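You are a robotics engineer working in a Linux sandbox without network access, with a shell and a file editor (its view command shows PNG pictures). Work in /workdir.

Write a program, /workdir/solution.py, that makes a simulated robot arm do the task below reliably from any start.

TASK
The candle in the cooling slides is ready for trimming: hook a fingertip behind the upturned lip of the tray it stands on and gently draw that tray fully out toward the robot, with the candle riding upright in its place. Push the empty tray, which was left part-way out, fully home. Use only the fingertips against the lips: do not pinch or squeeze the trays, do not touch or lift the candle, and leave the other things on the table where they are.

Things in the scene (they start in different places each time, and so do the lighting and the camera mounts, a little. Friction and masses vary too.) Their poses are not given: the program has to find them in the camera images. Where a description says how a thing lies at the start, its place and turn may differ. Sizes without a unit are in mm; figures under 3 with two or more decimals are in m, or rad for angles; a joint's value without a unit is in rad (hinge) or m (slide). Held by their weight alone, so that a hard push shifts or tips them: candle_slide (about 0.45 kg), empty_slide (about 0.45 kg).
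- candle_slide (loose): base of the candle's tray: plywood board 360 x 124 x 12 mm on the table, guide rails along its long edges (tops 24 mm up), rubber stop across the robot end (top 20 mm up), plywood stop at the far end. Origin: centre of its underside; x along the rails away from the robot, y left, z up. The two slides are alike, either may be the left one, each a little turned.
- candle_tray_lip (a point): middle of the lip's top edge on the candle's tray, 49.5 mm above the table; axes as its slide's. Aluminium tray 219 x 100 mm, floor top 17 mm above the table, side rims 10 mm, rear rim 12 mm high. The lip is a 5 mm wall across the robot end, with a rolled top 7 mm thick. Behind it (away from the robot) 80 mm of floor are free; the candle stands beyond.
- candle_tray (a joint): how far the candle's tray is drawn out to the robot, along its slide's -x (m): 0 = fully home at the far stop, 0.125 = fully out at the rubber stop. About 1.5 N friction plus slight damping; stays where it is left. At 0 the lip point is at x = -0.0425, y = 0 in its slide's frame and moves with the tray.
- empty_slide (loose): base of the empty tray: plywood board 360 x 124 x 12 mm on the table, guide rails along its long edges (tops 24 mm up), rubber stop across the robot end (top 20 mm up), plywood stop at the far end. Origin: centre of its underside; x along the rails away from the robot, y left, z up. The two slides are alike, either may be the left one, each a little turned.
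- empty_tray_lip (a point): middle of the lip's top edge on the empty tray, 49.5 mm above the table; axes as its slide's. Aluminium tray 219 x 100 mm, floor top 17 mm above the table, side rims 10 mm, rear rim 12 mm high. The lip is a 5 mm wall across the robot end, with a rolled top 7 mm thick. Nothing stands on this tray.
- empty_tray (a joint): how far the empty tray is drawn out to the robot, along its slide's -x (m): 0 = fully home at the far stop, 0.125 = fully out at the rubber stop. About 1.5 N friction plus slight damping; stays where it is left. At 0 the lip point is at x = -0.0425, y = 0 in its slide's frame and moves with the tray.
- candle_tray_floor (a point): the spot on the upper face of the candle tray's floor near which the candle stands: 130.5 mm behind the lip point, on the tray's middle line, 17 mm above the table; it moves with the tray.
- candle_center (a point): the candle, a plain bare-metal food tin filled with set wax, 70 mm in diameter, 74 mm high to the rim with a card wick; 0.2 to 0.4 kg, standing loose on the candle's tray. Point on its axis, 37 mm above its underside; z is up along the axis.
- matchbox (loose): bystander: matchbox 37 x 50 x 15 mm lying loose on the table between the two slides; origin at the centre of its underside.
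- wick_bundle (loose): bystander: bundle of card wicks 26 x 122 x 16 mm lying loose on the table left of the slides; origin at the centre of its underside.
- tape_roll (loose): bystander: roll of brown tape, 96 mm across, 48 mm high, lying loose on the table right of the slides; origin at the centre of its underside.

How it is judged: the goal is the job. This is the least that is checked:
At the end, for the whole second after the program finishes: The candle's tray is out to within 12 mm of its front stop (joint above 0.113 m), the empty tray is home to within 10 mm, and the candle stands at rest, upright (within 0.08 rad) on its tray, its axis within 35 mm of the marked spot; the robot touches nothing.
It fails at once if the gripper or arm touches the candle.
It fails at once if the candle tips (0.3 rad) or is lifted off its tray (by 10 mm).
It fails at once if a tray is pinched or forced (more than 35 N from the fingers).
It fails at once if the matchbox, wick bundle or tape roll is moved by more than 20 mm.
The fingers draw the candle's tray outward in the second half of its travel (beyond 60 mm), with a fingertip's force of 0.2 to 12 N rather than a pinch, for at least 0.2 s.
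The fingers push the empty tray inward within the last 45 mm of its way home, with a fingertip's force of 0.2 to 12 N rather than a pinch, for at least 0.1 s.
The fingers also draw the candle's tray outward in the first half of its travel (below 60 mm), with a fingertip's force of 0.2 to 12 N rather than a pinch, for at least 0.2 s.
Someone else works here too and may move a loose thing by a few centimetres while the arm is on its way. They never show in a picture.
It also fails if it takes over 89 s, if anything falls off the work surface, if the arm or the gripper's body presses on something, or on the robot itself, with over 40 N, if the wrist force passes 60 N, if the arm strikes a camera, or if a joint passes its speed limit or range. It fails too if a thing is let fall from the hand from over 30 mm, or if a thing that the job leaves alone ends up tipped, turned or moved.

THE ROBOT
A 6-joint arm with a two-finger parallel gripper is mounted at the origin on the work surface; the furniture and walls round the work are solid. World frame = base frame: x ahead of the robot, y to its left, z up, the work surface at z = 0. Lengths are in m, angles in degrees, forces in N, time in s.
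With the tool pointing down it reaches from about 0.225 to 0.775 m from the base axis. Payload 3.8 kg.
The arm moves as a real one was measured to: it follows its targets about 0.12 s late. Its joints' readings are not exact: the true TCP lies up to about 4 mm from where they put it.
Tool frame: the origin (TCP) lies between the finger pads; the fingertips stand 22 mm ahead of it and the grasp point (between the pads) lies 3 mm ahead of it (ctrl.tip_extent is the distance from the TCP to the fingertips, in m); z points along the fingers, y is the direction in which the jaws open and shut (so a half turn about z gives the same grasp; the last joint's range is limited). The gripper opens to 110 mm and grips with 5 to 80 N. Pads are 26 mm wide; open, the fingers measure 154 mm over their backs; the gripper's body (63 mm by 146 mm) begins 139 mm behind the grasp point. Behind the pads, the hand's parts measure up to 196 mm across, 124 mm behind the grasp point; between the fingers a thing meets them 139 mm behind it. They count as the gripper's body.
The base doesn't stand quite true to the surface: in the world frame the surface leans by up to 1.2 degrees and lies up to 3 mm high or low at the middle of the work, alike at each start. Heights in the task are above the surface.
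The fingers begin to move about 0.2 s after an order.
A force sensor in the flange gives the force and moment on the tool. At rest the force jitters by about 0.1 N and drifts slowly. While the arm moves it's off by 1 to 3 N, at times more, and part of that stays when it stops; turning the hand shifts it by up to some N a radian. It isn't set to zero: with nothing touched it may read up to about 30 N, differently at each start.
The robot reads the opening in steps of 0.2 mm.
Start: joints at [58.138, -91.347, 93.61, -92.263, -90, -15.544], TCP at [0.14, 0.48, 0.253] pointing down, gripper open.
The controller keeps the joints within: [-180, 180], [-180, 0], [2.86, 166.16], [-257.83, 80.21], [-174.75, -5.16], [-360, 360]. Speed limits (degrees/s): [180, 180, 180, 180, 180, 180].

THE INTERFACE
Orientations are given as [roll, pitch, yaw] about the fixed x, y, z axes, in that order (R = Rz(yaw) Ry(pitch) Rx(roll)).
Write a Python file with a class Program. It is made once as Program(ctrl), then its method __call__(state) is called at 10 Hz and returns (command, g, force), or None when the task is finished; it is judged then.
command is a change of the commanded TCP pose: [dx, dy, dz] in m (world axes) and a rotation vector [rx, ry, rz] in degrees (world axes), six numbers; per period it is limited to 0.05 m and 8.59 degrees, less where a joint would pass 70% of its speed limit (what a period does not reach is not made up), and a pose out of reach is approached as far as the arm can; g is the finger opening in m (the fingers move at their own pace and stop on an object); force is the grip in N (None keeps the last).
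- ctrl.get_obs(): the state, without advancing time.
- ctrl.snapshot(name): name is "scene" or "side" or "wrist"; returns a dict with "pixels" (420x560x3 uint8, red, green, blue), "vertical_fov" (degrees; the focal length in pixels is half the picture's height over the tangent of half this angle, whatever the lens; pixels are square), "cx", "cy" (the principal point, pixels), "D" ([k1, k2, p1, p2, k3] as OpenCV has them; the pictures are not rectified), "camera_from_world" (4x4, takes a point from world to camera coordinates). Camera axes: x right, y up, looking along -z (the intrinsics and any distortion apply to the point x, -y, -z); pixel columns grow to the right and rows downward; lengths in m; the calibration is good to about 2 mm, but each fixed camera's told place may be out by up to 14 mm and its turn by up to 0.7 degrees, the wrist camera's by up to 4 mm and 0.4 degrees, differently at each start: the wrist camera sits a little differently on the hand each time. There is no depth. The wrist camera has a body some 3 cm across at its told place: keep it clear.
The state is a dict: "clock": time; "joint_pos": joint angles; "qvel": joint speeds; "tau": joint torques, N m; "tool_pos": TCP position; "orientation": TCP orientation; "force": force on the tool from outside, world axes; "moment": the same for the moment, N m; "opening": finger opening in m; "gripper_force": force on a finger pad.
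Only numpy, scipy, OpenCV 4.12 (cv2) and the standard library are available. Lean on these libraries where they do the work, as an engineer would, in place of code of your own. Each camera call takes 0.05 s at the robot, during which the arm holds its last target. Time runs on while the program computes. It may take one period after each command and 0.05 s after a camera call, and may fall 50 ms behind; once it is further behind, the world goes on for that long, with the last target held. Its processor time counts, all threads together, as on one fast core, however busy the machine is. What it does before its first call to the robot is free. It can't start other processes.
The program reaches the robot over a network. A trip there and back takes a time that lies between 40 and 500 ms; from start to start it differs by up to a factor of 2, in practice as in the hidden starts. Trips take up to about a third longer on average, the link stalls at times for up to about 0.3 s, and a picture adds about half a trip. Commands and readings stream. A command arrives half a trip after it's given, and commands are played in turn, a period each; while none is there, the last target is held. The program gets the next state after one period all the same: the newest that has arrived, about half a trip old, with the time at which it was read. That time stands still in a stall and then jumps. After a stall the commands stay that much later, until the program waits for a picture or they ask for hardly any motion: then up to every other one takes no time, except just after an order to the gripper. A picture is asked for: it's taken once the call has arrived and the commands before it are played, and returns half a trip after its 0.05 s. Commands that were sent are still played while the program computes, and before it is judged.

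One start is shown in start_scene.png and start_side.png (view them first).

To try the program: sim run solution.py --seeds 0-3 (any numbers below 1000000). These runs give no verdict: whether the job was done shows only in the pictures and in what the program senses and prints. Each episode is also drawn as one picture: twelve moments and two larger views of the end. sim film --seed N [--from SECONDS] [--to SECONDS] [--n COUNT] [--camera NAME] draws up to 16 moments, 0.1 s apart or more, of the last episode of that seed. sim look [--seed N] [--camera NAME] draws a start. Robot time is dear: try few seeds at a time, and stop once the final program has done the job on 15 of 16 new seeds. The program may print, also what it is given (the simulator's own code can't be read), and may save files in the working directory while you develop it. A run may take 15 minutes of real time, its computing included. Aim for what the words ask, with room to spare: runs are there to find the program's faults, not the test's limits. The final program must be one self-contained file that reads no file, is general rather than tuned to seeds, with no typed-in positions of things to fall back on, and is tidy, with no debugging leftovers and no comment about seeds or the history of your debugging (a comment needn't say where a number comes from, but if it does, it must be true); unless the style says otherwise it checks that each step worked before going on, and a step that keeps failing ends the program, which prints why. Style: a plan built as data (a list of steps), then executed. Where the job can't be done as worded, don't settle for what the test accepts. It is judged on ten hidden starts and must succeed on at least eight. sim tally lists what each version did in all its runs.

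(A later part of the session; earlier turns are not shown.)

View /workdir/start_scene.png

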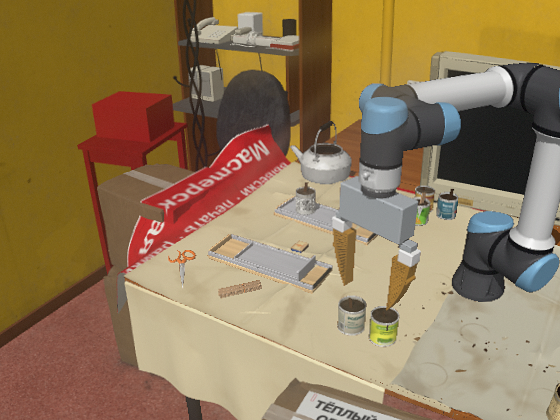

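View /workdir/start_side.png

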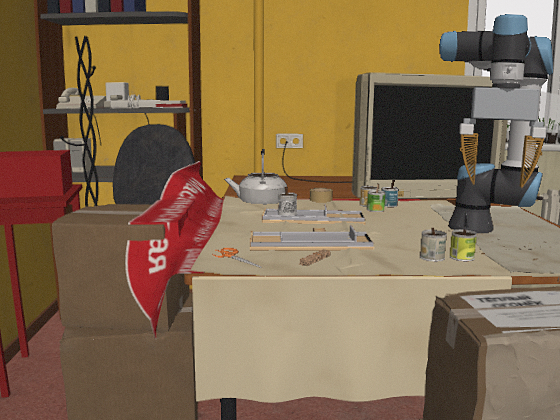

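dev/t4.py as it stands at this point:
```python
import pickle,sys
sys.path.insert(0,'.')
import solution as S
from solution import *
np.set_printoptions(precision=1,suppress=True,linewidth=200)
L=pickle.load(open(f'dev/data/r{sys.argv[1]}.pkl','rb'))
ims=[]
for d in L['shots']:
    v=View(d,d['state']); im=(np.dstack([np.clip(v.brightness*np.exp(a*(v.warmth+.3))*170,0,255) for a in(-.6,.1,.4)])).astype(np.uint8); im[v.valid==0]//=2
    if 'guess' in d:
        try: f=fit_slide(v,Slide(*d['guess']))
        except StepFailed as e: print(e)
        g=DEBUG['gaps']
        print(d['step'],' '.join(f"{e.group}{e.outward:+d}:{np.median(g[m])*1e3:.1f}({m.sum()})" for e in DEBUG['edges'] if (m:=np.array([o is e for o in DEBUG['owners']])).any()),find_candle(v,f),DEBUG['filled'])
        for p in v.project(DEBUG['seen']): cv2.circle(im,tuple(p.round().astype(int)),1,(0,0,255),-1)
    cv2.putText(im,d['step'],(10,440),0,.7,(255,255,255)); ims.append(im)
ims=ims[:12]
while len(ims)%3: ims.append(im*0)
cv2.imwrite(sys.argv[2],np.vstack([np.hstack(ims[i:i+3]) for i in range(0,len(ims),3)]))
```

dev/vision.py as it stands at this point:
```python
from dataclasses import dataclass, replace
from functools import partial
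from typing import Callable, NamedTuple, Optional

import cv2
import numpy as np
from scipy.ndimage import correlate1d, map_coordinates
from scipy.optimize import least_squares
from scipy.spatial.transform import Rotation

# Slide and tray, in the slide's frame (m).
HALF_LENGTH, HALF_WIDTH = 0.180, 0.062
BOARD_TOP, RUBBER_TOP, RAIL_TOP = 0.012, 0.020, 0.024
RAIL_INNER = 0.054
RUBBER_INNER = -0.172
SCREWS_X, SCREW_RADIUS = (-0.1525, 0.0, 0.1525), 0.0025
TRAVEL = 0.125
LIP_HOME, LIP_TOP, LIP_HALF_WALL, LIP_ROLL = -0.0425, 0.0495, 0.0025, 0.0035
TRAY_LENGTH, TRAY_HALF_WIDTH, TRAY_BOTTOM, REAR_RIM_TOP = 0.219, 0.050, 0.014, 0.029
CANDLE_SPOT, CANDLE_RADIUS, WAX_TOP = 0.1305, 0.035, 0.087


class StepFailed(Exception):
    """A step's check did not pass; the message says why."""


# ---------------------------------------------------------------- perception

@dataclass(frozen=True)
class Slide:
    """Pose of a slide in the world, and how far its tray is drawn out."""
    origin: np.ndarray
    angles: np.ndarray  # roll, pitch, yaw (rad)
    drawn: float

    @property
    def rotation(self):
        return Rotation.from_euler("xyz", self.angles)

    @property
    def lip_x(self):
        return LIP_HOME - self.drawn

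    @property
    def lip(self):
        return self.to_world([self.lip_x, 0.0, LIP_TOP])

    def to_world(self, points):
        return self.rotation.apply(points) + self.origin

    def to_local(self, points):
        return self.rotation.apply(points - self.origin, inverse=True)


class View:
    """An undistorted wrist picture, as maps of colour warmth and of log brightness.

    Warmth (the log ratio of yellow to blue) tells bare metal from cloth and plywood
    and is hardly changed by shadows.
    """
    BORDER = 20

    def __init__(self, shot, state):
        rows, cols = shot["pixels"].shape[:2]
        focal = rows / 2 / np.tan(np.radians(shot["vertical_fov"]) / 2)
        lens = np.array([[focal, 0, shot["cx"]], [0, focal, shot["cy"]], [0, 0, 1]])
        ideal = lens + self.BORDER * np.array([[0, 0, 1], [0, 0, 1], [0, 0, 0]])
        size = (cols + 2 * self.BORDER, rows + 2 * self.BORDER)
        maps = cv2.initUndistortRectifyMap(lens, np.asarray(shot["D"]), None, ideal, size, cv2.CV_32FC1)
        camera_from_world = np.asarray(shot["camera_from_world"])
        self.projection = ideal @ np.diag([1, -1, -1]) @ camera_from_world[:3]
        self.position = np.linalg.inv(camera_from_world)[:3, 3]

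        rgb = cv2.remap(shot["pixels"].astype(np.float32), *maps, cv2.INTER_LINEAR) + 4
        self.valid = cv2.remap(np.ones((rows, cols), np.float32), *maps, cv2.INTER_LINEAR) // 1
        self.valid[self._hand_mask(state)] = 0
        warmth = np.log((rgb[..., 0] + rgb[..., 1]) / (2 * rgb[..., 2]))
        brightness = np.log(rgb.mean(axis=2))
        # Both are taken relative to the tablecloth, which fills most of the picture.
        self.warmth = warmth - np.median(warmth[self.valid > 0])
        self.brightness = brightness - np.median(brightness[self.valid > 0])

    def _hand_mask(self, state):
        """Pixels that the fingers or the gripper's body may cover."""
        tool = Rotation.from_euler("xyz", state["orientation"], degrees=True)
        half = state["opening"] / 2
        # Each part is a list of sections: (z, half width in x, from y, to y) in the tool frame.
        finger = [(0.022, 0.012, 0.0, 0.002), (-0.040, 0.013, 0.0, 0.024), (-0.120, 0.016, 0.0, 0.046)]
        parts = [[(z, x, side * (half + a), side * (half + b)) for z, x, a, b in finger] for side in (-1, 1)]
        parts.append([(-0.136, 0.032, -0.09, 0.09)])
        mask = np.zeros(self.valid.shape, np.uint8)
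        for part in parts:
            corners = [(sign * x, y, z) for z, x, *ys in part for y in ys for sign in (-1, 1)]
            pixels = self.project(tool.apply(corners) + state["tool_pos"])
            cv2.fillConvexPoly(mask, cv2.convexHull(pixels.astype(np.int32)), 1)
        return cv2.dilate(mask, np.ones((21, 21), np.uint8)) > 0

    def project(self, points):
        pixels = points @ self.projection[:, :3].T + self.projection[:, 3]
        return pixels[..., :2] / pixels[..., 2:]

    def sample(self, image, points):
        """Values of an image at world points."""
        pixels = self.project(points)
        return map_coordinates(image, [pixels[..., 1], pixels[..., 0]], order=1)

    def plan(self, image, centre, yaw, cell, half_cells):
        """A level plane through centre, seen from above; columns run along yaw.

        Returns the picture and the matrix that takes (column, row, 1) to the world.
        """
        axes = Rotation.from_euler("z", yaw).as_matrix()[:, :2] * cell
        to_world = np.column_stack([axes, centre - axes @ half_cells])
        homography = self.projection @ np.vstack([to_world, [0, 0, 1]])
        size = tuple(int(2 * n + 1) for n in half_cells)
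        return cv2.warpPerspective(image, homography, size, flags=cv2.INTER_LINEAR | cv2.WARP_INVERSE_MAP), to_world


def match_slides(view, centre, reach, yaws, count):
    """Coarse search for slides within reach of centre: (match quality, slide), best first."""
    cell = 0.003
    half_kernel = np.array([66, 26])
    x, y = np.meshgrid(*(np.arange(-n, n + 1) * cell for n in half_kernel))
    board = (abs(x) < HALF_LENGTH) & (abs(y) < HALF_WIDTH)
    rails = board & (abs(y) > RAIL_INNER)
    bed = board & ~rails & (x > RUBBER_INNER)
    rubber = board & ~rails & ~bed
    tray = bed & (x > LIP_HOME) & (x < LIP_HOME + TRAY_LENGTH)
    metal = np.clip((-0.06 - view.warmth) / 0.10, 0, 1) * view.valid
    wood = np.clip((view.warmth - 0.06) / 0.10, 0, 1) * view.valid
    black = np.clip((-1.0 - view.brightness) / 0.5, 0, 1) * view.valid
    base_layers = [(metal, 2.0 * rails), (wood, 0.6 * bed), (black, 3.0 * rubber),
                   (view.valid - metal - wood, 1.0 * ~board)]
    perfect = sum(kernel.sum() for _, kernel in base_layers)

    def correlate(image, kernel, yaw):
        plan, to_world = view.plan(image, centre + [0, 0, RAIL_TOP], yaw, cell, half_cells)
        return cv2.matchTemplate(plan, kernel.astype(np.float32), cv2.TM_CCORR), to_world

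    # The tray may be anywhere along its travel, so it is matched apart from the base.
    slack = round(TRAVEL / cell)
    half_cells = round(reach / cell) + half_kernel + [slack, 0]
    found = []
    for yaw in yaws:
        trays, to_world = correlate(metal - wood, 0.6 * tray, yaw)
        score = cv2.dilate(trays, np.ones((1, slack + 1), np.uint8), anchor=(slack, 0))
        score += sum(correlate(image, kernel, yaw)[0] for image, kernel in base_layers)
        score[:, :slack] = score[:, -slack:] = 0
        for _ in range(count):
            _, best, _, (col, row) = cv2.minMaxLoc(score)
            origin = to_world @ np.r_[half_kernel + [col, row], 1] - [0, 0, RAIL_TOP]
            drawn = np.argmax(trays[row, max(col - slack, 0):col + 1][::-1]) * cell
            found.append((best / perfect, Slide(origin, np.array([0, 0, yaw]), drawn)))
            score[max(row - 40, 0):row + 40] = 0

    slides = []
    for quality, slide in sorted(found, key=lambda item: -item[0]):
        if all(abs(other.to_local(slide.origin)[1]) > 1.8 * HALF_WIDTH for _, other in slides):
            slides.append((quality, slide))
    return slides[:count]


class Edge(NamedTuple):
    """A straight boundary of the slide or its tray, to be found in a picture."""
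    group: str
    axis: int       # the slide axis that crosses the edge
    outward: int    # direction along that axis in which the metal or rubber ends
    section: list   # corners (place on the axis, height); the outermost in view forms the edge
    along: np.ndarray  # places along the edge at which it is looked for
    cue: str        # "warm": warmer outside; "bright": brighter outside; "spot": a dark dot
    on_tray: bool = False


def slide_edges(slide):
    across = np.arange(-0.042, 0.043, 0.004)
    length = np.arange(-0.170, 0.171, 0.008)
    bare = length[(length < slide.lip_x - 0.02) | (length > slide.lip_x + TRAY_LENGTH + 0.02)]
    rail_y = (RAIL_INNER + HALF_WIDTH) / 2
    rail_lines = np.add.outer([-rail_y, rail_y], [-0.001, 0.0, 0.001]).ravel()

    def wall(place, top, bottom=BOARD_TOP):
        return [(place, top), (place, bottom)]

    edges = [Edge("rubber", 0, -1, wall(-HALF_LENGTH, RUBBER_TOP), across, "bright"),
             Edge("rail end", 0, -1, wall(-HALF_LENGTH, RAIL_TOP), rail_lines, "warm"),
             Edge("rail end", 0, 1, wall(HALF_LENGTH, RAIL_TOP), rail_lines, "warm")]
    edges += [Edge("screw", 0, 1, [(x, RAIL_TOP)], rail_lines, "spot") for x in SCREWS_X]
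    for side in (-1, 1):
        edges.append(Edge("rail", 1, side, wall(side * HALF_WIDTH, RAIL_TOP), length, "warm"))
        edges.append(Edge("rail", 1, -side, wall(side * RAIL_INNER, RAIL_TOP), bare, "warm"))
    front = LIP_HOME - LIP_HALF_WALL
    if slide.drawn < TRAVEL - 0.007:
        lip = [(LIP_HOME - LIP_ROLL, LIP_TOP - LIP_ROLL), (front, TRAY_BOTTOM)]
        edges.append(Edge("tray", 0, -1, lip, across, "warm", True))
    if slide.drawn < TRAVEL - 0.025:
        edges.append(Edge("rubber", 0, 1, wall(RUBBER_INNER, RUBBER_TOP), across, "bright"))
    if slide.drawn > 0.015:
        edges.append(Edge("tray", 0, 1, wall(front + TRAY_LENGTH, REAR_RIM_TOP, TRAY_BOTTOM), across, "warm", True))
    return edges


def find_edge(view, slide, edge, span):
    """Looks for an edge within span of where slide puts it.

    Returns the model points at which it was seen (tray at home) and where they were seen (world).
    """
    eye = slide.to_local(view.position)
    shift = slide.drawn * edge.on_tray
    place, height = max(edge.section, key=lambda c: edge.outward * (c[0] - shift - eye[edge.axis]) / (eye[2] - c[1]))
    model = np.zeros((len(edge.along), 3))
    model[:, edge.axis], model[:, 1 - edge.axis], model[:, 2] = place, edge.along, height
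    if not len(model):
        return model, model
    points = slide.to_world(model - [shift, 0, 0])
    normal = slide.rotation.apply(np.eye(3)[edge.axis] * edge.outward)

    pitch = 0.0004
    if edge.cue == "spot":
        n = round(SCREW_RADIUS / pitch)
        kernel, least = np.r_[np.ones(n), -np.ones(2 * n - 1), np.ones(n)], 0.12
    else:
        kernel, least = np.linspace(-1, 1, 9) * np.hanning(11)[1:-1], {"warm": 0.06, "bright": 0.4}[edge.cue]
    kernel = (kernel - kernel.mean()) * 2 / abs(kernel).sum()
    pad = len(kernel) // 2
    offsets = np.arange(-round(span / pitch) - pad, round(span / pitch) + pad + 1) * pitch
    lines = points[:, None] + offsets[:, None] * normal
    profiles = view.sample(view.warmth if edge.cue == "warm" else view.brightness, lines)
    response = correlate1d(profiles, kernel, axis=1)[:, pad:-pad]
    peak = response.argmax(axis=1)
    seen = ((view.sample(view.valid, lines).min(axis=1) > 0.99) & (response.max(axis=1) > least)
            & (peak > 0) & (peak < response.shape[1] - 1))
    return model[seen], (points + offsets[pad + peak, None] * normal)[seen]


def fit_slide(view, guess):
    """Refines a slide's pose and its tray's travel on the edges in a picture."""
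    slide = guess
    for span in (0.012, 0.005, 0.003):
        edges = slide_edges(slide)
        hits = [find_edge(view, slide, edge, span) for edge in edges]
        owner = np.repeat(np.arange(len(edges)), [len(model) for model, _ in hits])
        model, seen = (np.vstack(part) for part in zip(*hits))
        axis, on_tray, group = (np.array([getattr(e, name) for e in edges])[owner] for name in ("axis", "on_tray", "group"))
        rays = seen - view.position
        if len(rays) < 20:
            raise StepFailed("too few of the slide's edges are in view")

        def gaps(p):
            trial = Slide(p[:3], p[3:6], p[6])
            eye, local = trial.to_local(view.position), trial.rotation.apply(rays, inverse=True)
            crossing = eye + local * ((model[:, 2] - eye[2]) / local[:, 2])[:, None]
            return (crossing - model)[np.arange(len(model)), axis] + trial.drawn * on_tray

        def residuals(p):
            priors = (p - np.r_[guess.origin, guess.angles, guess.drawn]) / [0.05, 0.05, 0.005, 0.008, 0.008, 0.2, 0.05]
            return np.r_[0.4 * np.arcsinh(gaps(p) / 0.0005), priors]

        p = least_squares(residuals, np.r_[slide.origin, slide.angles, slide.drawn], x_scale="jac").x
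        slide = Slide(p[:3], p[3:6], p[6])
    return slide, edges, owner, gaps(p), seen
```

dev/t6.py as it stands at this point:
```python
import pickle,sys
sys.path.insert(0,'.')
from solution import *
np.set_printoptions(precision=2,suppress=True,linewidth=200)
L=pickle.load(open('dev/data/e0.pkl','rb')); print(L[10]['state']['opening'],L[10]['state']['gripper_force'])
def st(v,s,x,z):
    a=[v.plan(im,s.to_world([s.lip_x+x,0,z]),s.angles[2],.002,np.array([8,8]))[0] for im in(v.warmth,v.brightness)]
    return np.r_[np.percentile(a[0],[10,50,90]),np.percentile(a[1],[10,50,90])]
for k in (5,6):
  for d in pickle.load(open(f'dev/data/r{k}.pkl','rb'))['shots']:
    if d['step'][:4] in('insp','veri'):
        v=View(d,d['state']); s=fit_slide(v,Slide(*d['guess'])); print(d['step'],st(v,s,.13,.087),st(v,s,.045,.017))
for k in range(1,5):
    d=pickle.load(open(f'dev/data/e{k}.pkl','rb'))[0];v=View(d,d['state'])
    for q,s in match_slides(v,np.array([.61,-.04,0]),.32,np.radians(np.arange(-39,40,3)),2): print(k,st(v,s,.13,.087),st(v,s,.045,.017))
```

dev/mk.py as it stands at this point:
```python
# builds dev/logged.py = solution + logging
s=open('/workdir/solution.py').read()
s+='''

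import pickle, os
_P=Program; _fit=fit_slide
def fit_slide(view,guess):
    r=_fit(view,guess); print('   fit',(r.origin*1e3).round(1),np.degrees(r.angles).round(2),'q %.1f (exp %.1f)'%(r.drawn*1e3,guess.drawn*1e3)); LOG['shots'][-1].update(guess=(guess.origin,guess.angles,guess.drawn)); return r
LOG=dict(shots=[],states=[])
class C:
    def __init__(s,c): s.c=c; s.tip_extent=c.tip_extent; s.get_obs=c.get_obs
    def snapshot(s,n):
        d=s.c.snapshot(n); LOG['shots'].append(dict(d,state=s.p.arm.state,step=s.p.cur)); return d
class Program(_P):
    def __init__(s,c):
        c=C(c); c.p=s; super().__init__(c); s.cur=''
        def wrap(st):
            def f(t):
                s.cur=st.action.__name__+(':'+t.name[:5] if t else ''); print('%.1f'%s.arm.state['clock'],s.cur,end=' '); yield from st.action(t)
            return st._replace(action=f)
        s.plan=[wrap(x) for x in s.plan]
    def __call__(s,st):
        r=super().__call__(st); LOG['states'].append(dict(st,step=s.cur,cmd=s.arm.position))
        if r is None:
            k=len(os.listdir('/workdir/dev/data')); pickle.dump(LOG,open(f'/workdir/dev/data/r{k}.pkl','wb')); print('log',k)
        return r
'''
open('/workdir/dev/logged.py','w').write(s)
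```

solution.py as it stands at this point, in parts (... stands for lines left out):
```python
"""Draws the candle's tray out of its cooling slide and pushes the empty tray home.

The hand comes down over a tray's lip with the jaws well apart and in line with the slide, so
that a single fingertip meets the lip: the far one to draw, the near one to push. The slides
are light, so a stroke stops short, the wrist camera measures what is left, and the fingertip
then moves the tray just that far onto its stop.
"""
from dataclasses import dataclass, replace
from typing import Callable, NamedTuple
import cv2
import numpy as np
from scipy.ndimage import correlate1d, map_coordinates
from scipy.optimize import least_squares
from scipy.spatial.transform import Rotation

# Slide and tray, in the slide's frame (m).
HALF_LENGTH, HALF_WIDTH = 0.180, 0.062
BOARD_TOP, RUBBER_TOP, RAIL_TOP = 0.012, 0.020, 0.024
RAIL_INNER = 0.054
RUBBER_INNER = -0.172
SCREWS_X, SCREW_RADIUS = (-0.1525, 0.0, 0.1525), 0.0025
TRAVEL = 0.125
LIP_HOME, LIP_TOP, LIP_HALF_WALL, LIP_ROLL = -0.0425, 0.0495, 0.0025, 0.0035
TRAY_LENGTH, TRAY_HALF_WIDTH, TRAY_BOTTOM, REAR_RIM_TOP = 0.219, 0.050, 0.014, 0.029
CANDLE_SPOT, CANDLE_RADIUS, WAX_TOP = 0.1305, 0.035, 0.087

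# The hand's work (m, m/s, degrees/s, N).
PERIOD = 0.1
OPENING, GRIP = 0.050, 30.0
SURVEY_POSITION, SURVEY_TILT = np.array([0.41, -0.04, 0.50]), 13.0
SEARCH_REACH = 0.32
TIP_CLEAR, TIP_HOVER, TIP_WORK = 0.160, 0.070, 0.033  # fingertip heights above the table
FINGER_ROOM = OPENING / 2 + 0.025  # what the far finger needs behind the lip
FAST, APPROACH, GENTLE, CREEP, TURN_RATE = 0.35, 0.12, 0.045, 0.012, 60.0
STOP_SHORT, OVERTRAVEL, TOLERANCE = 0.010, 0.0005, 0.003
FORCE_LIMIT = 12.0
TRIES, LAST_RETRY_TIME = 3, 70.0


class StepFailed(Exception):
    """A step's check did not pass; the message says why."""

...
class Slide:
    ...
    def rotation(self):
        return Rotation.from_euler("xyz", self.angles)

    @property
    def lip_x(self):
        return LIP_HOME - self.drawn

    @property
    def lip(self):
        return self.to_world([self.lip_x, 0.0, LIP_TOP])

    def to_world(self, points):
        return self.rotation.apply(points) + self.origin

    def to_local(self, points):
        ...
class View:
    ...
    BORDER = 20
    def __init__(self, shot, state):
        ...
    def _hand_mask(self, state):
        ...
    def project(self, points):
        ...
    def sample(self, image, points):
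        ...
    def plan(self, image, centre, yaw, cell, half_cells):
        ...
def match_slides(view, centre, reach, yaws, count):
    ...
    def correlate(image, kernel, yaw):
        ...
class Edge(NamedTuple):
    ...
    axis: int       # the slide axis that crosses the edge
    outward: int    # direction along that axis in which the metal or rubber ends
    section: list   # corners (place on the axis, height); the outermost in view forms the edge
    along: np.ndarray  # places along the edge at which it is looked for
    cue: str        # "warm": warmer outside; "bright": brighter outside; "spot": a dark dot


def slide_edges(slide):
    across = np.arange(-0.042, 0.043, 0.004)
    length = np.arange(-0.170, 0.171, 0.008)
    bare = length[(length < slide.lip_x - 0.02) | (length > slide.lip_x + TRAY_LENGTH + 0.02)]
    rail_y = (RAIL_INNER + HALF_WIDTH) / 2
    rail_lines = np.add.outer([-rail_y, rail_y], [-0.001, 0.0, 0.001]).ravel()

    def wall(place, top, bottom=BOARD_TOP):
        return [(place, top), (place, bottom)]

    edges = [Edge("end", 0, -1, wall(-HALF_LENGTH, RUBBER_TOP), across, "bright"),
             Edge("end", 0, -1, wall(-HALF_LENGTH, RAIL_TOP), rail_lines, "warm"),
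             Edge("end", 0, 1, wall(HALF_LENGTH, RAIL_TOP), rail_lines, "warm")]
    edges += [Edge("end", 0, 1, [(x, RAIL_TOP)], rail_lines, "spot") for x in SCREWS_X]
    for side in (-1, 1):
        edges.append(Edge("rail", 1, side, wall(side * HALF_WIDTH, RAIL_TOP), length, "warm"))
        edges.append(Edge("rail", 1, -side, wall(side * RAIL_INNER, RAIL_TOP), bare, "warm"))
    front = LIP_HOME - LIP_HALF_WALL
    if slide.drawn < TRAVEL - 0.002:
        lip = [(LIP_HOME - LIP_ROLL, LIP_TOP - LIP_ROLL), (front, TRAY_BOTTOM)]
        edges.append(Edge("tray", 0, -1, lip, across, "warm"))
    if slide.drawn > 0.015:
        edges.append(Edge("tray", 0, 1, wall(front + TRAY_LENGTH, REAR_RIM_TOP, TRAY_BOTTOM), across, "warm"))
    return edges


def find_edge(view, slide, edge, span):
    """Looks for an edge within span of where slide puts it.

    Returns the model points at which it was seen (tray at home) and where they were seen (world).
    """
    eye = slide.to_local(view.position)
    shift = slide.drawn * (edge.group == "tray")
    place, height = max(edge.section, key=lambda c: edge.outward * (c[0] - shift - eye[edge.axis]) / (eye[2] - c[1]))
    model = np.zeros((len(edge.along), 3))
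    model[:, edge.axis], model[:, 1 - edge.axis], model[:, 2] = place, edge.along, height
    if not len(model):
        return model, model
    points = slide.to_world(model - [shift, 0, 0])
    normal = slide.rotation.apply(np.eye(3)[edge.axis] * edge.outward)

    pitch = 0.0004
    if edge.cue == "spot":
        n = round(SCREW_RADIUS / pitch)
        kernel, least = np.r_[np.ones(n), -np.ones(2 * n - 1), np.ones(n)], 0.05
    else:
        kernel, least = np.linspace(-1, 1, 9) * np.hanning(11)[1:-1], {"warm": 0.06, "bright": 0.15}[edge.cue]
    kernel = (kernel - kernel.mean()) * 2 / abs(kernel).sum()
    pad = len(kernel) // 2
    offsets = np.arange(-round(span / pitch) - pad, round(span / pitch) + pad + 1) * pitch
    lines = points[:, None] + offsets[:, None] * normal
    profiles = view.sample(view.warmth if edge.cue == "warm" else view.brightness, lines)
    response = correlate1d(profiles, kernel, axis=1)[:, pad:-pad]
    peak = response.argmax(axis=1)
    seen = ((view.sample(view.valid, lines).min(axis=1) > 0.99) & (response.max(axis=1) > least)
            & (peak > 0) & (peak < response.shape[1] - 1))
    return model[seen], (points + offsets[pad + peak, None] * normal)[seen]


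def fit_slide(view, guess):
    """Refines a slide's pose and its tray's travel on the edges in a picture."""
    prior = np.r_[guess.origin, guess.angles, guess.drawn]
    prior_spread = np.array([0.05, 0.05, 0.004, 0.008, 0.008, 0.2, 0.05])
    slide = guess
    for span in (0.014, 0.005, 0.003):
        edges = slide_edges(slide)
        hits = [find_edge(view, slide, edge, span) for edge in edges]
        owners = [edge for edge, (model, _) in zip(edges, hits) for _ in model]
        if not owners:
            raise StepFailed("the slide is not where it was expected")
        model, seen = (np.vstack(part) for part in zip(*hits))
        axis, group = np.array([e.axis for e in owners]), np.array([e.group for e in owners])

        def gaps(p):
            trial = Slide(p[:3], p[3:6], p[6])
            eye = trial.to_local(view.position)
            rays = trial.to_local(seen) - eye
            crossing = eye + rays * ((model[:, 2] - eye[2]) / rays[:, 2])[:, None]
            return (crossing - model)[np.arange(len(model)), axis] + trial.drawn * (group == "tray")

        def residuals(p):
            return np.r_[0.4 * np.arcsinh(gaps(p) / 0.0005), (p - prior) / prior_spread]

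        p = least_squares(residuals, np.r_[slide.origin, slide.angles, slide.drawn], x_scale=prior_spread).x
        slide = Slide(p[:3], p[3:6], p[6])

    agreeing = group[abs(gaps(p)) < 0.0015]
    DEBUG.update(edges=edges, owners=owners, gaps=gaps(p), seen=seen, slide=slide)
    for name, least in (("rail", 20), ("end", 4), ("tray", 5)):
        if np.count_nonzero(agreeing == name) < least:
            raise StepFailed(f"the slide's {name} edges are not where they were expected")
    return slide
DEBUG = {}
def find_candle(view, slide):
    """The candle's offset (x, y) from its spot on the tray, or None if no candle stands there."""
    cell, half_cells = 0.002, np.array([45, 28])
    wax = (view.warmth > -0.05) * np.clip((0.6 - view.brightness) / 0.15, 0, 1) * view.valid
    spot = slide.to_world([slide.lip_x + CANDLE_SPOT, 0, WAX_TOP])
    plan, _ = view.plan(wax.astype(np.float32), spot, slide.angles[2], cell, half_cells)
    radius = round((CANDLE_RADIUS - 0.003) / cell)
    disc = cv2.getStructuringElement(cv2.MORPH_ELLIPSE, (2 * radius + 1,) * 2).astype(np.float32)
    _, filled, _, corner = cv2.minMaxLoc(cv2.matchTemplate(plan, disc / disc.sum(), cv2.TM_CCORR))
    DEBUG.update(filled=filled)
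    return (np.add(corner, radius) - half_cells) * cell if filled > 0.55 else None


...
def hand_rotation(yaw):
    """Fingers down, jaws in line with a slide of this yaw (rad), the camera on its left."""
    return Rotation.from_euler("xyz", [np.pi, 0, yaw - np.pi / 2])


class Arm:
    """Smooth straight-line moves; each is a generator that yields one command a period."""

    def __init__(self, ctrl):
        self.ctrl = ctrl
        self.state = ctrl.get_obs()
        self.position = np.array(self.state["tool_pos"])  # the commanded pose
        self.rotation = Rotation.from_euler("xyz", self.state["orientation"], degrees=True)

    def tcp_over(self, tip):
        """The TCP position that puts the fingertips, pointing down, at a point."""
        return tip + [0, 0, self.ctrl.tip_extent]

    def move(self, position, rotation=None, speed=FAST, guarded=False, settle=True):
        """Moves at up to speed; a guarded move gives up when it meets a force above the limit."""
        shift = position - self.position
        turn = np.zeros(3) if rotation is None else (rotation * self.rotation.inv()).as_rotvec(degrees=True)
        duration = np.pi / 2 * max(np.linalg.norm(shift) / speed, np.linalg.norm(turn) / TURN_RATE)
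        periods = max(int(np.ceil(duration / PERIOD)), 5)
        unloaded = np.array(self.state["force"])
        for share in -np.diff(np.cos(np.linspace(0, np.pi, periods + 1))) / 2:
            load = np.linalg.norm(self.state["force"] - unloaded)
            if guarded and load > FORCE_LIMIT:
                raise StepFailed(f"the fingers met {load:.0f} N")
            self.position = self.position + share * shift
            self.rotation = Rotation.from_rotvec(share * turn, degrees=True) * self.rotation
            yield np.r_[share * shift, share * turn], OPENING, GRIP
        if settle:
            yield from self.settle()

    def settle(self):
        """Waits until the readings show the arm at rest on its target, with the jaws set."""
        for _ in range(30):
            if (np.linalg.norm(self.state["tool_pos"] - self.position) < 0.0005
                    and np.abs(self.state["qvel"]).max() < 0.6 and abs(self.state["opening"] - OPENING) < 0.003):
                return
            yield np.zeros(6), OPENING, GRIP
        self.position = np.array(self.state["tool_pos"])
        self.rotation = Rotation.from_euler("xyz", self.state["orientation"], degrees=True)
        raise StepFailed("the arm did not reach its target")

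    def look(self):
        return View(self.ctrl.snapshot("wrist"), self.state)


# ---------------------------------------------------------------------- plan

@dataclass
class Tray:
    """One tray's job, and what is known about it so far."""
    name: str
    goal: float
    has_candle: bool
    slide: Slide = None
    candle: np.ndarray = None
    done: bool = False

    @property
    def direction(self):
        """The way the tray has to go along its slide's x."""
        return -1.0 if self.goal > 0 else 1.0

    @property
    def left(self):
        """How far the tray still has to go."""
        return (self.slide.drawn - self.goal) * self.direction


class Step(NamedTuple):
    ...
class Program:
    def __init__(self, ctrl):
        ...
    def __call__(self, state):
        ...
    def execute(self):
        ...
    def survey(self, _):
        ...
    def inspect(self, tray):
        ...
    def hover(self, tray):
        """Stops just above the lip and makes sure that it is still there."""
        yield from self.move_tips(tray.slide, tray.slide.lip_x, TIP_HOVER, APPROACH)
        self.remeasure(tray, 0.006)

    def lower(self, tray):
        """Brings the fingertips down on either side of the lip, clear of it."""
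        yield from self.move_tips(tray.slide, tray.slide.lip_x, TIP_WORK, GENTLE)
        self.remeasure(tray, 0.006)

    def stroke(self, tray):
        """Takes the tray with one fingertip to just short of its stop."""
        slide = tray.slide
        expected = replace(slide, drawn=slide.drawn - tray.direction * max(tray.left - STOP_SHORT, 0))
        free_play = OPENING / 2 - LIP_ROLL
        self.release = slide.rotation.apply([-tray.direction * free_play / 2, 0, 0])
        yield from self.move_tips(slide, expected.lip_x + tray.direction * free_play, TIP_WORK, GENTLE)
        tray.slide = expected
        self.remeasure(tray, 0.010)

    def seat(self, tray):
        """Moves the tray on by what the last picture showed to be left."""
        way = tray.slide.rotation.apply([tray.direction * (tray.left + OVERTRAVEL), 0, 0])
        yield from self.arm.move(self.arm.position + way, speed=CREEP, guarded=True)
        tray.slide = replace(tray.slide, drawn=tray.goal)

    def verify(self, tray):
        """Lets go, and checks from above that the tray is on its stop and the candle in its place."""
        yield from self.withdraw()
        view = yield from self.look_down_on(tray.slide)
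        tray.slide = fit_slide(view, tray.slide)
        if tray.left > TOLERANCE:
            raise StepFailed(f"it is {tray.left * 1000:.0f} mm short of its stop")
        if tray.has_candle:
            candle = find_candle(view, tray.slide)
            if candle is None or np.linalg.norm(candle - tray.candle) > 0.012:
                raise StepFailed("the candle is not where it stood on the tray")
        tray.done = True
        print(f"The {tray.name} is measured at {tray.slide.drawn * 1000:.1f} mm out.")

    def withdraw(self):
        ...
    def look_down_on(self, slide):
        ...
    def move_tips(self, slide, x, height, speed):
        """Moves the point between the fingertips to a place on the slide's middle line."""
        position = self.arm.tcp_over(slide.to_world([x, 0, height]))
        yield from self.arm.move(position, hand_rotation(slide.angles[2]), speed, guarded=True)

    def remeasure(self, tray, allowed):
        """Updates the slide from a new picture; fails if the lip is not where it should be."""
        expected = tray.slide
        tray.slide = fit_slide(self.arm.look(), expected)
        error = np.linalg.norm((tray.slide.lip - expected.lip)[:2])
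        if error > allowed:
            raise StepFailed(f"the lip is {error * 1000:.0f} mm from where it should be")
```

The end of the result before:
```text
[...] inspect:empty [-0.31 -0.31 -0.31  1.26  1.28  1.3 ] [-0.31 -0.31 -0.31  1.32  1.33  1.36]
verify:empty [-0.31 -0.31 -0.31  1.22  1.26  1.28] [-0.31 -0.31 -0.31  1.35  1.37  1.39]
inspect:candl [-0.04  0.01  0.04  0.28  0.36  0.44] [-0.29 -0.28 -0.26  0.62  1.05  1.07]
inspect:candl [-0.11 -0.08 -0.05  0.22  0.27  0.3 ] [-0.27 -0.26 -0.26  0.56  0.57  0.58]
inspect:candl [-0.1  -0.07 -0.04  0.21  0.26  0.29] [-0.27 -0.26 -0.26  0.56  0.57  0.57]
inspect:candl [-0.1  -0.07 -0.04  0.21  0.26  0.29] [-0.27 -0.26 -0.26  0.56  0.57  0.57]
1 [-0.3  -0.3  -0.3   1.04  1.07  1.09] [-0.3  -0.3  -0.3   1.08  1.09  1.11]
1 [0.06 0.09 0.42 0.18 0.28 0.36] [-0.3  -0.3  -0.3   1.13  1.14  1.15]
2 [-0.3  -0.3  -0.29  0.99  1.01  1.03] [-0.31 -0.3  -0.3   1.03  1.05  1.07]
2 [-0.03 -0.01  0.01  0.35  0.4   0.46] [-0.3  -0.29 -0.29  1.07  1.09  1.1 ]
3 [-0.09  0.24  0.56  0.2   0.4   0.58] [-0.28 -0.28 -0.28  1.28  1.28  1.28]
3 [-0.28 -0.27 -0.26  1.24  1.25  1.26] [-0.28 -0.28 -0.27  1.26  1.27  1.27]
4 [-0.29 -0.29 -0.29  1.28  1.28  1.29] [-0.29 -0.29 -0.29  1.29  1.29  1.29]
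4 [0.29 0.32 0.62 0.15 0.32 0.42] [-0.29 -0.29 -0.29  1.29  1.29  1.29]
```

```bash
cd /workdir; python3 - <<'E'
s=open('solution.py').read()
def rep(a,b):
    global s
    assert s.count(a)==1,(s.count(a),a); s=s.replace(a,b)
a=s.index('The hand comes down'); b=s.index('"""\nfrom data')
s=s[:a]+'''The jaws stay all but shut and in line with the slide, so that the back of a single fingertip
meets the lip: from behind to draw, from in front to push. The slides are light, so a stroke
stops short, the wrist camera measures what is left, and the fingertip then creeps on until it
feels the stop.
'''+s[b:]
rep("RAIL_INNER = 0.054\nRUBBER_INNER = -0.172","RAIL_INNER, RAIL_OUTER = 0.054, 0.0615\nRUBBER_INNER, RUBBER_OUTER = -0.173, -0.182")
rep("OPENING, GRIP = 0.050, 30.0","OPENING, GRIP = 0.003, 30.0")
rep("FINGER_ROOM = OPENING / 2 + 0.025  # what the far finger needs behind the lip\n",
"""TIP_ASIDE = -0.008  # off the middle line, to leave more of the lip in the camera's view
STANDOFF, TOUCHING = 0.030, 0.011  # from the lip to the middle of the jaws: coming down, in contact
FINGER_ROOM = STANDOFF + 0.030  # what the fingers need behind the lip
""")
rep("STOP_SHORT, OVERTRAVEL, TOLERANCE = 0.010, 0.0005, 0.003\nFORCE_LIMIT = 12.0",
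"""STOP_SHORT, NUDGE, MOST_NUDGES, TOLERANCE = 0.010, 0.001, 4, 0.003
FORCE_LIMIT, STOP_FORCE_RISE = 8.0, 0.3""")
rep("def slide_edges(slide):\n    across = np.arange(-0.042, 0.043, 0.004)",'''def slide_edges(slide, eye):
    """The edges that can be seen from eye (slide frame)."""
    across = np.arange(-0.045, 0.046, 0.003)''')
rep("(RAIL_INNER + HALF_WIDTH) / 2","(RAIL_INNER + RAIL_OUTER) / 2")
rep('''[Edge("end", 0, -1, wall(-HALF_LENGTH, RUBBER_TOP), across, "bright"),
             Edge("end", 0, -1''','''[Edge("end", 0, -1''')
rep("wall(side * HALF_WIDTH,","wall(side * RAIL_OUTER,")
rep('''    if slide.drawn < TRAVEL - 0.002:
''','''    hidden_to = eye[0] + (slide.lip_x - LIP_ROLL - eye[0]) * (eye[2] - BOARD_TOP) / (eye[2] - LIP_TOP)
    if min(hidden_to, slide.lip_x) > RUBBER_INNER + 0.005:  # board shows between lip and rubber stop
        edges.append(Edge("end", 0, -1, wall(RUBBER_OUTER, RUBBER_TOP), across, "bright"))
''')
rep("slide_edges(slide)\n","slide_edges(slide, slide.to_local(view.position))\n")
rep('''        kernel, least = np.linspace(-1, 1, 9) * np.hanning(11)[1:-1], {"warm": 0.06, "bright": 0.15}[edge.cue]
''','''        # A wide search uses a wide step, which passes over the thin gap between tray and rail.
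        n = round(span / 2 / pitch)
        kernel, least = np.sign(np.arange(-n, n + 1)), {"warm": 0.06, "bright": 0.15}[edge.cue]
''')
rep('''    profiles = view.sample(view.warmth if edge.cue == "warm" else view.brightness, lines)
''','''    if edge.cue == "warm":
        profiles = np.minimum(view.sample(view.warmth, lines), 0.03)  # plywood counts as cloth does
    else:
        profiles = view.sample(view.brightness, lines)
''')
rep("(0.014, 0.005, 0.003)","(0.012, 0.005, 0.003)")
rep('''        if np.count_nonzero(agreeing == name) < least:''','''        if any(edge.group == name for edge in edges) and np.count_nonzero(agreeing == name) < least:''')
rep("(view.warmth > -0.05) * np.clip((0.6 -","(view.warmth > -0.17) * np.clip((0.65 -")
rep('''    def tcp_over(''','''    @property
    def finger_force(self):
        """The force on the one finger in contact; the robot reports the mean of the two."""
        return 2 * self.state["gripper_force"]

    def tcp_over(''')
rep('''            load = np.linalg.norm(self.state["force"] - unloaded)
''','''            load = max(self.finger_force, np.linalg.norm(self.state["force"] - unloaded))
''')
rep("    done: bool = False\n","    drag: float = 0.0  # the finger force that keeps it sliding\n    done: bool = False\n")
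rep('''    @property
    def left(self):''','''    def beside_lip(self, distance):
        """The slide's x at this distance from the lip, on the side from which the tray is driven."""
        return self.slide.lip_x - self.direction * distance

    @property
    def left(self):''')
rep("tray.slide, tray.slide.lip_x, TIP_HOVER","tray.slide, tray.beside_lip(STANDOFF), TIP_HOVER")
rep("tray.slide, tray.slide.lip_x, TIP_WORK","tray.slide, tray.beside_lip(STANDOFF), TIP_WORK")
rep("down on either side of the lip, clear of it.","down beside the lip, clear of it.")
rep("Stops just above the lip and","Stops a little higher than the lip and")
a=s.index('        slide = tray.slide\n        expected'); b=s.index('    def verify')
s=s[:a]+'''        way = tray.direction * max(tray.left - STOP_SHORT, 0)
        self.release = tray.slide.rotation.apply([-tray.direction * 0.012, 0, 0])
        yield from self.move_tips(tray.slide, tray.beside_lip(TOUCHING) + way, TIP_WORK, GENTLE)
        tray.drag = max(tray.drag, self.arm.finger_force)
        tray.slide = replace(tray.slide, drawn=tray.slide.drawn - way)
        self.remeasure(tray, 0.010)

    def seat(self, tray):
        """Moves the tray on by what the last picture showed to be left, then nudges it to the stop."""
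        forward = tray.slide.rotation.apply([tray.direction, 0, 0])
        for way in [max(tray.left, 0)] + [NUDGE] * MOST_NUDGES:
            yield from self.arm.move(self.arm.position + way * forward, speed=CREEP, guarded=True)
            if self.arm.finger_force > tray.drag + STOP_FORCE_RISE:
                tray.slide = replace(tray.slide, drawn=tray.goal)
                return
        raise StepFailed("no stop was felt")

'''+s[b:]
rep("to a place on the slide's middle line.","to a place along the slide.")
rep("[x, 0, height]","[x, TIP_ASIDE, height]")
rep('''        error = np.linalg.norm((tray.slide.lip - expected.lip)[:2])
        if error > allowed:
            raise StepFailed(f"the lip is''','''        error = np.linalg.norm((tray.slide.landmarks - expected.landmarks)[:, :2], axis=1).max()
        if error > allowed:
            raise StepFailed(f"the lip or the slide is''')
rep("fails if the lip is not where","fails if it or the lip is not where")
rep('''    def lip(self):
        return self.to_world([self.lip_x, 0.0, LIP_TOP])''','''    def landmarks(self):
        """The lip and the two ends of the base, in the world."""
        return self.to_world([[self.lip_x, 0, LIP_TOP], [-HALF_LENGTH, 0, 0], [HALF_LENGTH, 0, 0]])''')
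open('solution.py','w').write(s)
E
python3 dev/t4.py 5 dev/v.png; python3 dev/t4.py 6 dev/v2.png
cat > dev/t7.py <<'E'
# perturbation test of fit_slide on logged shots
import pickle,sys
sys.path.insert(0,'.')
from solution import *
np.set_printoptions(precision=1,suppress=True,linewidth=200)
rng=np.random.default_rng(0)
for k in sys.argv[1:]:
  for d in pickle.load(open(f'dev/data/r{k}.pkl','rb'))['shots']:
    if 'guess' not in d: continue
    v=View(d,d['state'])
    try: f=fit_slide(v,Slide(*d['guess'])); f=fit_slide(v,f)
    except StepFailed as e: print(k,d['step'],e); continue
    res=[]
    for mag in (.005,.012,.03):
        r=[0,0,0]
        for i in range(8):
            g=Slide(f.origin+np.r_[rng.uniform(-mag,mag,2),0],f.angles+[0,0,rng.uniform(-2,2)*mag],f.drawn+rng.uniform(-.003,.003))
            try: h=fit_slide(v,g)
            except StepFailed: r[1]+=1; continue
            e=np.abs(h.landmarks-f.landmarks)[:,:2].max(); r[0 if e<.0025 else 2]+=1
        res.append(r)
    print(k,d['step'],f.origin*1e3,np.degrees(f.angles),'%.1f'%(f.drawn*1e3),'ok/reject/wrong',res)
E
python3 dev/t7.py 5 6
```

```text
inspect:candl end-1:-0.2(6) end+1:-0.2(6) end+1:0.0(6) end+1:-0.2(6) end+1:-0.2(6) rail-1:0.0(43) rail+1:-0.4(14) rail+1:0.0(43) rail-1:0.0(14) end-1:0.0(31) tray-1:0.0(31) [0. 0.] 0.9226897358894348
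hover:candl end-1:-0.4(3) end+1:-0.0(6) end+1:-0.0(3) end+1:-0.0(3) end+1:-0.1(3) rail-1:-0.0(11) rail+1:-0.5(1) rail+1:-0.0(43) rail-1:-0.2(14) end-1:-0.0(27) tray-1:-0.0(29) [0. 0.] 0.9243018627166748
lower:candl end-1:-0.4(3) end+1:-0.4(3) end+1:-0.0(3) rail+1:-0.4(1) rail+1:-0.0(43) rail-1:-0.0(13) end-1:-0.0(24) tray-1:0.0(28) [0. 0.] 0.7086297273635864
stroke:candl end-1:0.0(3) end+1:0.4(3) end+1:0.0(6) rail+1:0.0(26) end-1:0.0(31) tray-1:0.0(11) None 0.36760371923446655
verify:candl end-1:0.1(6) end+1:-0.2(6) end+1:0.4(6) end+1:-0.1(6) end+1:-0.0(6) rail-1:0.0(43) rail+1:-0.4(12) rail+1:-0.0(43) rail-1:-0.0(12) tray+1:-0.0(31) [0. 0.] 0.914829671382904
inspect:empty end-1:-0.0(6) end+1:-2.2(6) end+1:0.2(6) end+1:-0.6(6) end+1:-2.2(6) rail-1:0.4(35) rail+1:0.0(11) rail+1:-0.4(43) rail-1:0.0(11) end-1:0.4(31) tray-1:-0.4(31) tray+1:0.4(31) None 0.029589761048555374
hover:empty end-1:-0.4(3) end+1:0.4(3) end+1:-0.4(3) rail-1:0.4(15) rail+1:-0.1(4) rail+1:-0.1(36) rail-1:-0.2(4) end-1:-0.0(14) tray-1:0.0(29) tray+1:0.0(31) None 0.0009163020877167583
lower:empty end-1:-0.4(3) end+1:0.4(3) end+1:-0.1(3) rail+1:0.0(1) rail+1:-0.0(33) rail-1:0.0(4) end-1:-0.0(13) tray-1:0.0(28) None 6.910396734005619e-12
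stroke:empty end-1:-0.4(3) end+1:-0.4(3) end+1:-0.3(3) end+1:0.1(3) rail+1:-0.0(43) rail-1:-0.1(12) end-1:-0.0(27) tray-1:0.0(8) None 0.1194705218076706
verify:empty end-1:-0.0(6) end+1:-0.1(6) end+1:0.0(6) end+1:-0.3(6) end+1:-0.3(6) rail-1:-0.1(43) rail+1:-0.2(14) rail+1:0.3(43) rail-1:-0.1(14) end-1:-0.0(31) tray-1:0.0(31) None 0.057857856154441833
inspect:candl end-1:-0.2(6) end+1:0.2(6) end+1:-0.4(6) end+1:-0.4(6) end+1:-0.2(6) rail-1:0.0(39) rail+1:-0.4(13) rail+1:0.0(43) rail-1:0.8(13) end-1:0.0(31) tray-1:0.0(31) [-0.  0.] 0.927919864654541
hover:candl end-1:-0.4(3) end+1:0.0(3) end+1:-0.4(3) end+1:-0.3(3) end+1:0.0(6) rail-1:0.2(12) rail+1:-0.5(1) rail+1:-0.0(43) rail-1:-0.0(13) end-1:0.0(26) tray-1:-0.0(29) [-0.  0.] 0.9169402718544006
lower:candl end-1:-0.4(3) end+1:-0.8(3) end+1:0.2(3) rail+1:-0.2(1) rail+1:-0.0(42) rail-1:0.0(13) end-1:0.0(25) tray-1:-0.0(28) [-0.  0.] 0.8046274781227112
stroke:candl end-1:-0.0(3) end+1:0.4(3) end+1:0.0(3) rail+1:0.0(26) end-1:-0.0(31) tray-1:-0.0(10) [-0.  0.] 0.6155720949172974
inspect:candl end-1:0.1(6) end+1:-0.0(6) end+1:0.4(6) end+1:-0.2(6) end+1:-0.2(6) rail-1:0.1(43) rail+1:-1.2(12) rail+1:0.0(43) rail-1:0.4(12) tray+1:0.0(31) [-0.  0.] 0.9187543988227844
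inspect:candl end-1:0.2(6) end+1:-0.2(6) end+1:0.2(6) end+1:0.1(6) end+1:-0.4(6) rail-1:-0.0(39) rail+1:-0.8(12) rail+1:-0.0(43) rail-1:0.8(12) tray+1:0.0(31) [-0.  0.] 0.9263884425163269
inspect:candl end-1:0.2(6) end+1:-0.3(6) end+1:0.2(6) end+1:-0.0(6) end+1:-0.2(6) rail-1:0.0(39) rail+1:-0.8(12) rail+1:-0.0(43) rail-1:0.8(12) tray+1:0.0(31) [-0.  0.] 0.9256112575531006
5 inspect:candl [620.  -19.   -3.7] [ 0.4  0.1 -8. ] 0.8 ok/reject/wrong [[8, 0, 0], [8, 0, 0], [2, 4, 2]]
5 hover:candl [620.1 -19.7  -2.2] [ 0.7 -0.1 -8. ] 0.7 ok/reject/wrong [[8, 0, 0], [8, 0, 0], [2, 5, 1]]
5 lower:candl [620.2 -19.7  -1.9] [ 0.7  0.  -8. ] 0.8 ok/reject/wrong [[7, 0, 1], [7, 0, 1], [2, 6, 0]]
5 stroke:candl [618.2 -18.   -1.8] [ 0.8  0.3 -8.7] 111.0 ok/reject/wrong [[8, 0, 0], [7, 1, 0], [1, 7, 0]]
5 verify:candl [616.2 -16.9  -3.4] [ 0.7 -0.  -8.7] 125.0 ok/reject/wrong [[8, 0, 0], [8, 0, 0], [2, 6, 0]]
5 inspect:empty [ 659.5 -255.6   -4.9] [ 0.4 -0.8  5.8] 78.9 ok/reject/wrong [[8, 0, 0], [8, 0, 0], [0, 6, 2]]
5 hover:empty [ 660.7 -255.7   -4.8] [ 0.7 -0.6  5.9] 79.1 ok/reject/wrong [[8, 0, 0], [7, 1, 0], [1, 7, 0]]
5 lower:empty [ 660.9 -255.7   -4.7] [ 0.7 -0.2  5.9] 79.6 ok/reject/wrong [[8, 0, 0], [8, 0, 0], [1, 7, 0]]
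5 stroke:empty [ 659.7 -256.    -4.9] [ 0.9 -0.3  5.9] 9.6 ok/reject/wrong [[8, 0, 0], [8, 0, 0], [3, 5, 0]]
5 verify:empty [ 660.3 -255.4   -6.5] [ 0.7 -0.2  5.8] 0.6 ok/reject/wrong [[8, 0, 0], [8, 0, 0], [3, 2, 3]]
6 inspect:candl [ 513.8 -197.8   -7.8] [ 0.4 -0.3  8. ] 5.4 ok/reject/wrong [[8, 0, 0], [8, 0, 0], [4, 4, 0]]
6 hover:candl [ 513.8 -198.3   -6.5] [ 0.5 -0.5  8. ] 5.2 ok/reject/wrong [[8, 0, 0], [8, 0, 0], [2, 5, 1]]
6 lower:candl [ 514.4 -198.1   -5.7] [ 0.6 -0.2  8. ] 6.2 ok/reject/wrong [[8, 0, 0], [8, 0, 0], [5, 2, 1]]
6 stroke:candl [ 515.1 -197.9   -5.2] [0.2 0.2 8. ] 117.0 ok/reject/wrong [[8, 0, 0], [8, 0, 0], [3, 4, 1]]
6 inspect:candl [ 513.4 -197.4   -7.5] [ 0.4 -0.4  7.9] 120.4 ok/reject/wrong [[8, 0, 0], [8, 0, 0], [0, 5, 3]]
6 inspect:candl [ 513.2 -197.7   -7.7] [ 0.4 -0.6  7.8] 120.2 ok/reject/wrong [[8, 0, 0], [7, 1, 0], [3, 4, 1]]
6 inspect:candl [ 513.2 -197.7   -7.7] [ 0.4 -0.5  7.8] 120.2 ok/reject/wrong [[8, 0, 0], [7, 1, 0], [1, 5, 2]]
```

```bash
cd /workdir; python3 - <<'E'
s=open('solution.py').read()
def rep(a,b):
    global s
    assert s.count(a)==1,(s.count(a),a); s=s.replace(a,b)
rep('''    Returns the model points at which it was seen (tray at home) and where they were seen (world).
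''','''    Returns the model points at which it was seen (tray at home), where they were seen (world),
    and how many of its points were in view.
''')
rep("return model, model\n","return model, model, 0\n")
rep('''    seen = ((view.sample(view.valid, lines).min(axis=1) > 0.99) & (response.max(axis=1) > least)
            & (peak > 0) & (peak < response.shape[1] - 1))
''','''    in_view = view.sample(view.valid, lines).min(axis=1) > 0.99
    seen = in_view & (response.max(axis=1) > least) & (peak > 0) & (peak < response.shape[1] - 1)
''')
rep("normal)[seen]\n","normal)[seen], in_view.sum()\n")
rep('''        hits = [find_edge(view, slide, edge, span) for edge in edges]
        owners = [edge for edge, (model, _) in zip(edges, hits) for _ in model]''','''        models, sightings, in_view = zip(*(find_edge(view, slide, edge, span) for edge in edges))
        owners = [edge for edge, points in zip(edges, models) for _ in points]''')
rep("model, seen = (np.vstack(part) for part in zip(*hits))","model, seen = np.vstack(models), np.vstack(sightings)")
a=s.index('    for name, least in (("rail"'); b=s.index("            raise StepFailed(f\"the slide's {name}")
s=s[:a]+'''    for name, least, share in (("rail", 15, 0.65), ("end", 4, 0.55), ("tray", 5, 0.45)):
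        counts = [count for edge, count in zip(edges, in_view) if edge.group == name]
        DEBUG[name] = (int(np.count_nonzero(agreeing == name)), int(sum(counts)))
        if counts and np.count_nonzero(agreeing == name) < max(least, share * sum(counts)):
'''+s[b:]
open('solution.py','w').write(s)
m=open('dev/mk.py').read()
m=m.replace("guess.drawn*1e3));","guess.drawn*1e3),[DEBUG[n] for n in('rail','end','tray')]);").replace("r=_fit(view,guess);","LOG['shots'][-1].update(guess=(guess.origin,guess.angles,guess.drawn)); r=_fit(view,guess);").replace("LOG=dict(","np.set_printoptions(suppress=True)\nLOG=dict(").replace("print('log',k)","print('log',k,'max finger %.2f'%max(2*x['gripper_force'] for x in LOG['states']))")
open('dev/mk.py','w').write(m)
E
python3 dev/t7.py 5 6 | cut -d' ' -f1,2,12-; python3 dev/mk.py; sim run dev/logged.py --seeds 1-2
```

```text
5 inspect:candl 0.1 -8. ] 0.8 ok/reject/wrong [[8, 0, 0], [8, 0, 0], [2, 6, 0]]
5 hover:candl 0.7 ok/reject/wrong [[8, 0, 0], [8, 0, 0], [2, 6, 0]]
5 lower:candl -8. ] 0.8 ok/reject/wrong [[7, 0, 1], [7, 0, 1], [2, 6, 0]]
5 stroke:candl -8.7] 111.0 ok/reject/wrong [[8, 0, 0], [7, 1, 0], [1, 7, 0]]
5 verify:candl 125.0 ok/reject/wrong [[8, 0, 0], [8, 0, 0], [2, 6, 0]]
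5 inspect:empty  5.8] 78.9 ok/reject/wrong [[8, 0, 0], [8, 0, 0], [0, 8, 0]]
5 hover:empty  5.9] 79.1 ok/reject/wrong [[8, 0, 0], [7, 1, 0], [1, 7, 0]]
5 lower:empty  5.9] 79.6 ok/reject/wrong [[8, 0, 0], [8, 0, 0], [1, 7, 0]]
5 stroke:empty -0.3  5.9] 9.6 ok/reject/wrong [[8, 0, 0], [8, 0, 0], [3, 5, 0]]
5 verify:empty  5.8] 0.6 ok/reject/wrong [[8, 0, 0], [8, 0, 0], [3, 5, 0]]
6 inspect:candl  8. ] 5.4 ok/reject/wrong [[8, 0, 0], [8, 0, 0], [4, 4, 0]]
6 hover:candl  8. ] 5.2 ok/reject/wrong [[8, 0, 0], [8, 0, 0], [2, 6, 0]]
6 lower:candl  8. ] 6.2 ok/reject/wrong [[8, 0, 0], [8, 0, 0], [5, 3, 0]]
6 stroke:candl ] 117.0 ok/reject/wrong [[8, 0, 0], [8, 0, 0], [3, 5, 0]]
6 inspect:candl  7.9] 120.4 ok/reject/wrong [[8, 0, 0], [8, 0, 0], [0, 8, 0]]
6 inspect:candl  7.8] 120.2 ok/reject/wrong [[8, 0, 0], [7, 1, 0], [3, 5, 0]]
6 inspect:candl  7.8] 120.2 ok/reject/wrong [[8, 0, 0], [7, 1, 0], [1, 7, 0]]
seed 1: ran (43.51 s, 0.51 s of it while the program computed)
  peaks (forces smoothed over 0.04 s; joint_speed as a share of its limit): {'wrist_N': 3.48, 'joint_speed': 0.36}
  printed:
    0.0 survey 3.3 inspect:candl    fit [ 513.9 -197.8   -7.9] [ 0.21 -0.25  8.  ] q 5.4 (exp 9.0) [(109, 109), (61, 61), (31, 31)]
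    7.7 hover:candl    fit [ 513.5 -198.2   -6.4] [ 0.48 -0.4   8.03] q 5.5 (exp 5.4) [(76, 76), (58, 58), (16, 16)]
    10.5 lower:candl    fit [ 513.4 -198.2   -6. ] [ 0.49 -0.4   8.06] q 5.6 (exp 5.5) [(60, 61), (53, 53), (14, 14)]
    13.0 stroke:candl    fit [ 515.2 -197.7   -5.8] [ 0.44 -0.44  7.99] q 122.1 (exp 115.0) [(29, 29), (9, 12), (15, 15)]
    18.5 seat:candl 22.0 verify:candl    fit [ 513.  -197.7   -7.8] [ 0.57 -0.57  8.03] q 124.7 (exp 125.0) [(110, 110), (30, 30), (31, 31)]
    The candle's tray is measured at 124.7 mm out.
    24.6 inspect:empty    fit [531.3 160.4  -0.5] [ 0.15 -0.93 20.46] q 59.3 (exp 69.0) [(106, 106), (55, 61), (62, 62)]
    27.6 hover:empty    fit [532.3 160.6  -0.5] [ 0.24 -0.77 20.52] q 59.6 (exp 59.3) [(57, 57), (33, 33), (19, 19)]
    30.7 lower:empty    fit [532.3 160.6   0.5] [ 0.28 -0.72 20.46] q 59.7 (exp 59.6) [(36, 36), (29, 29), (16, 16)]
    33.2 stroke:empty    fit [531.6 160.3   0.4] [ 0.39 -0.77 20.47] q 6.4 (exp 10.0) [(51, 51), (40, 40), (11, 11)]
    36.7 seat:empty 38.8 verify:empty    fit [531.7 160.7  -1.8] [ 0.5  -0.55 20.45] q 0.7 (exp 0.0) [(114, 114), (61, 61), (31, 31)]
    The empty tray is measured at 0.7 mm out.
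    Done: the candle's tray is out and the empty tray is home.
    log 8 max finger 2.97
seed 2: ran (42.88 s, 0.68 s of it while the program computed)
  peaks (forces smoothed over 0.04 s; joint_speed as a share of its limit): {'wrist_N': 2.03, 'joint_speed': 0.33}
  printed:
    0.0 survey 3.3 inspect:candl    fit [552.  178.8  -2.1] [ 0.37 -0.2  -7.03] q 5.0 (exp 9.0) [(112, 112), (61, 61), (31, 31)]
    6.9 hover:candl    fit [550.8 178.3  -0.9] [ 0.61 -0.42 -6.96] q 5.0 (exp 5.0) [(70, 76), (58, 58), (16, 16)]
    9.5 lower:candl    fit [550.6 178.3  -0.3] [ 0.75 -0.5  -6.97] q 5.0 (exp 5.0) [(60, 61), (51, 53), (14, 14)]
    11.6 stroke:candl Could not slide the candle's tray: the slide's tray edges are not where they were expected.
    18.8 inspect:candl    fit [551.9 178.6  -2.1] [ 0.33 -0.35 -7.02] q 118.2 (exp 126.0) [(108, 108), (30, 30), (31, 31)]
    20.0 hover:candl    fit [551.9 177.5  -0.1] [ 0.47 -0.41 -7.05] q 118.7 (exp 118.2) [(59, 63), (9, 12), (31, 31)]
    22.7 lower:candl Could not lower a fingertip beside the lip of the candle's tray: the slide's tray edges are not where they were expected.
    26.4 inspect:candl    fit [551.8 178.8  -1.9] [ 0.31 -0.3  -7.1 ] q 118.2 (exp 126.0) [(108, 108), (30, 30), (31, 31)]
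    27.5 hover:candl    fit [551.8 177.5  -0.1] [ 0.43 -0.33 -7.12] q 118.6 (exp 118.2) [(59, 63), (9, 12), (31, 31)]
    30.2 lower:candl Could not lower a fingertip beside the lip of the candle's tray: the slide's tray edges are not where they were expected.
    33.8 inspect:candl    fit [551.8 178.7  -1.9] [ 0.28 -0.31 -7.07] q 118.2 (exp 126.0) [(108, 108), (30, 30), (31, 31)]
    34.9 hover:candl    fit [551.7 177.5  -0.3] [ 0.46 -0.3  -7.14] q 118.4 (exp 118.2) [(59, 63), (9, 12), (31, 31)]
    37.8 lower:candl Could not lower a fingertip beside the lip of the candle's tray: the slide's tray edges are not where they were expected.
    Giving up: it keeps failing.
    log 7 max finger 1.60
seed 1 drawn, picture: /workdir/pics/film_9_1.png
seed 2 drawn, picture: /workdir/pics/film_9_2.png
2 run
```

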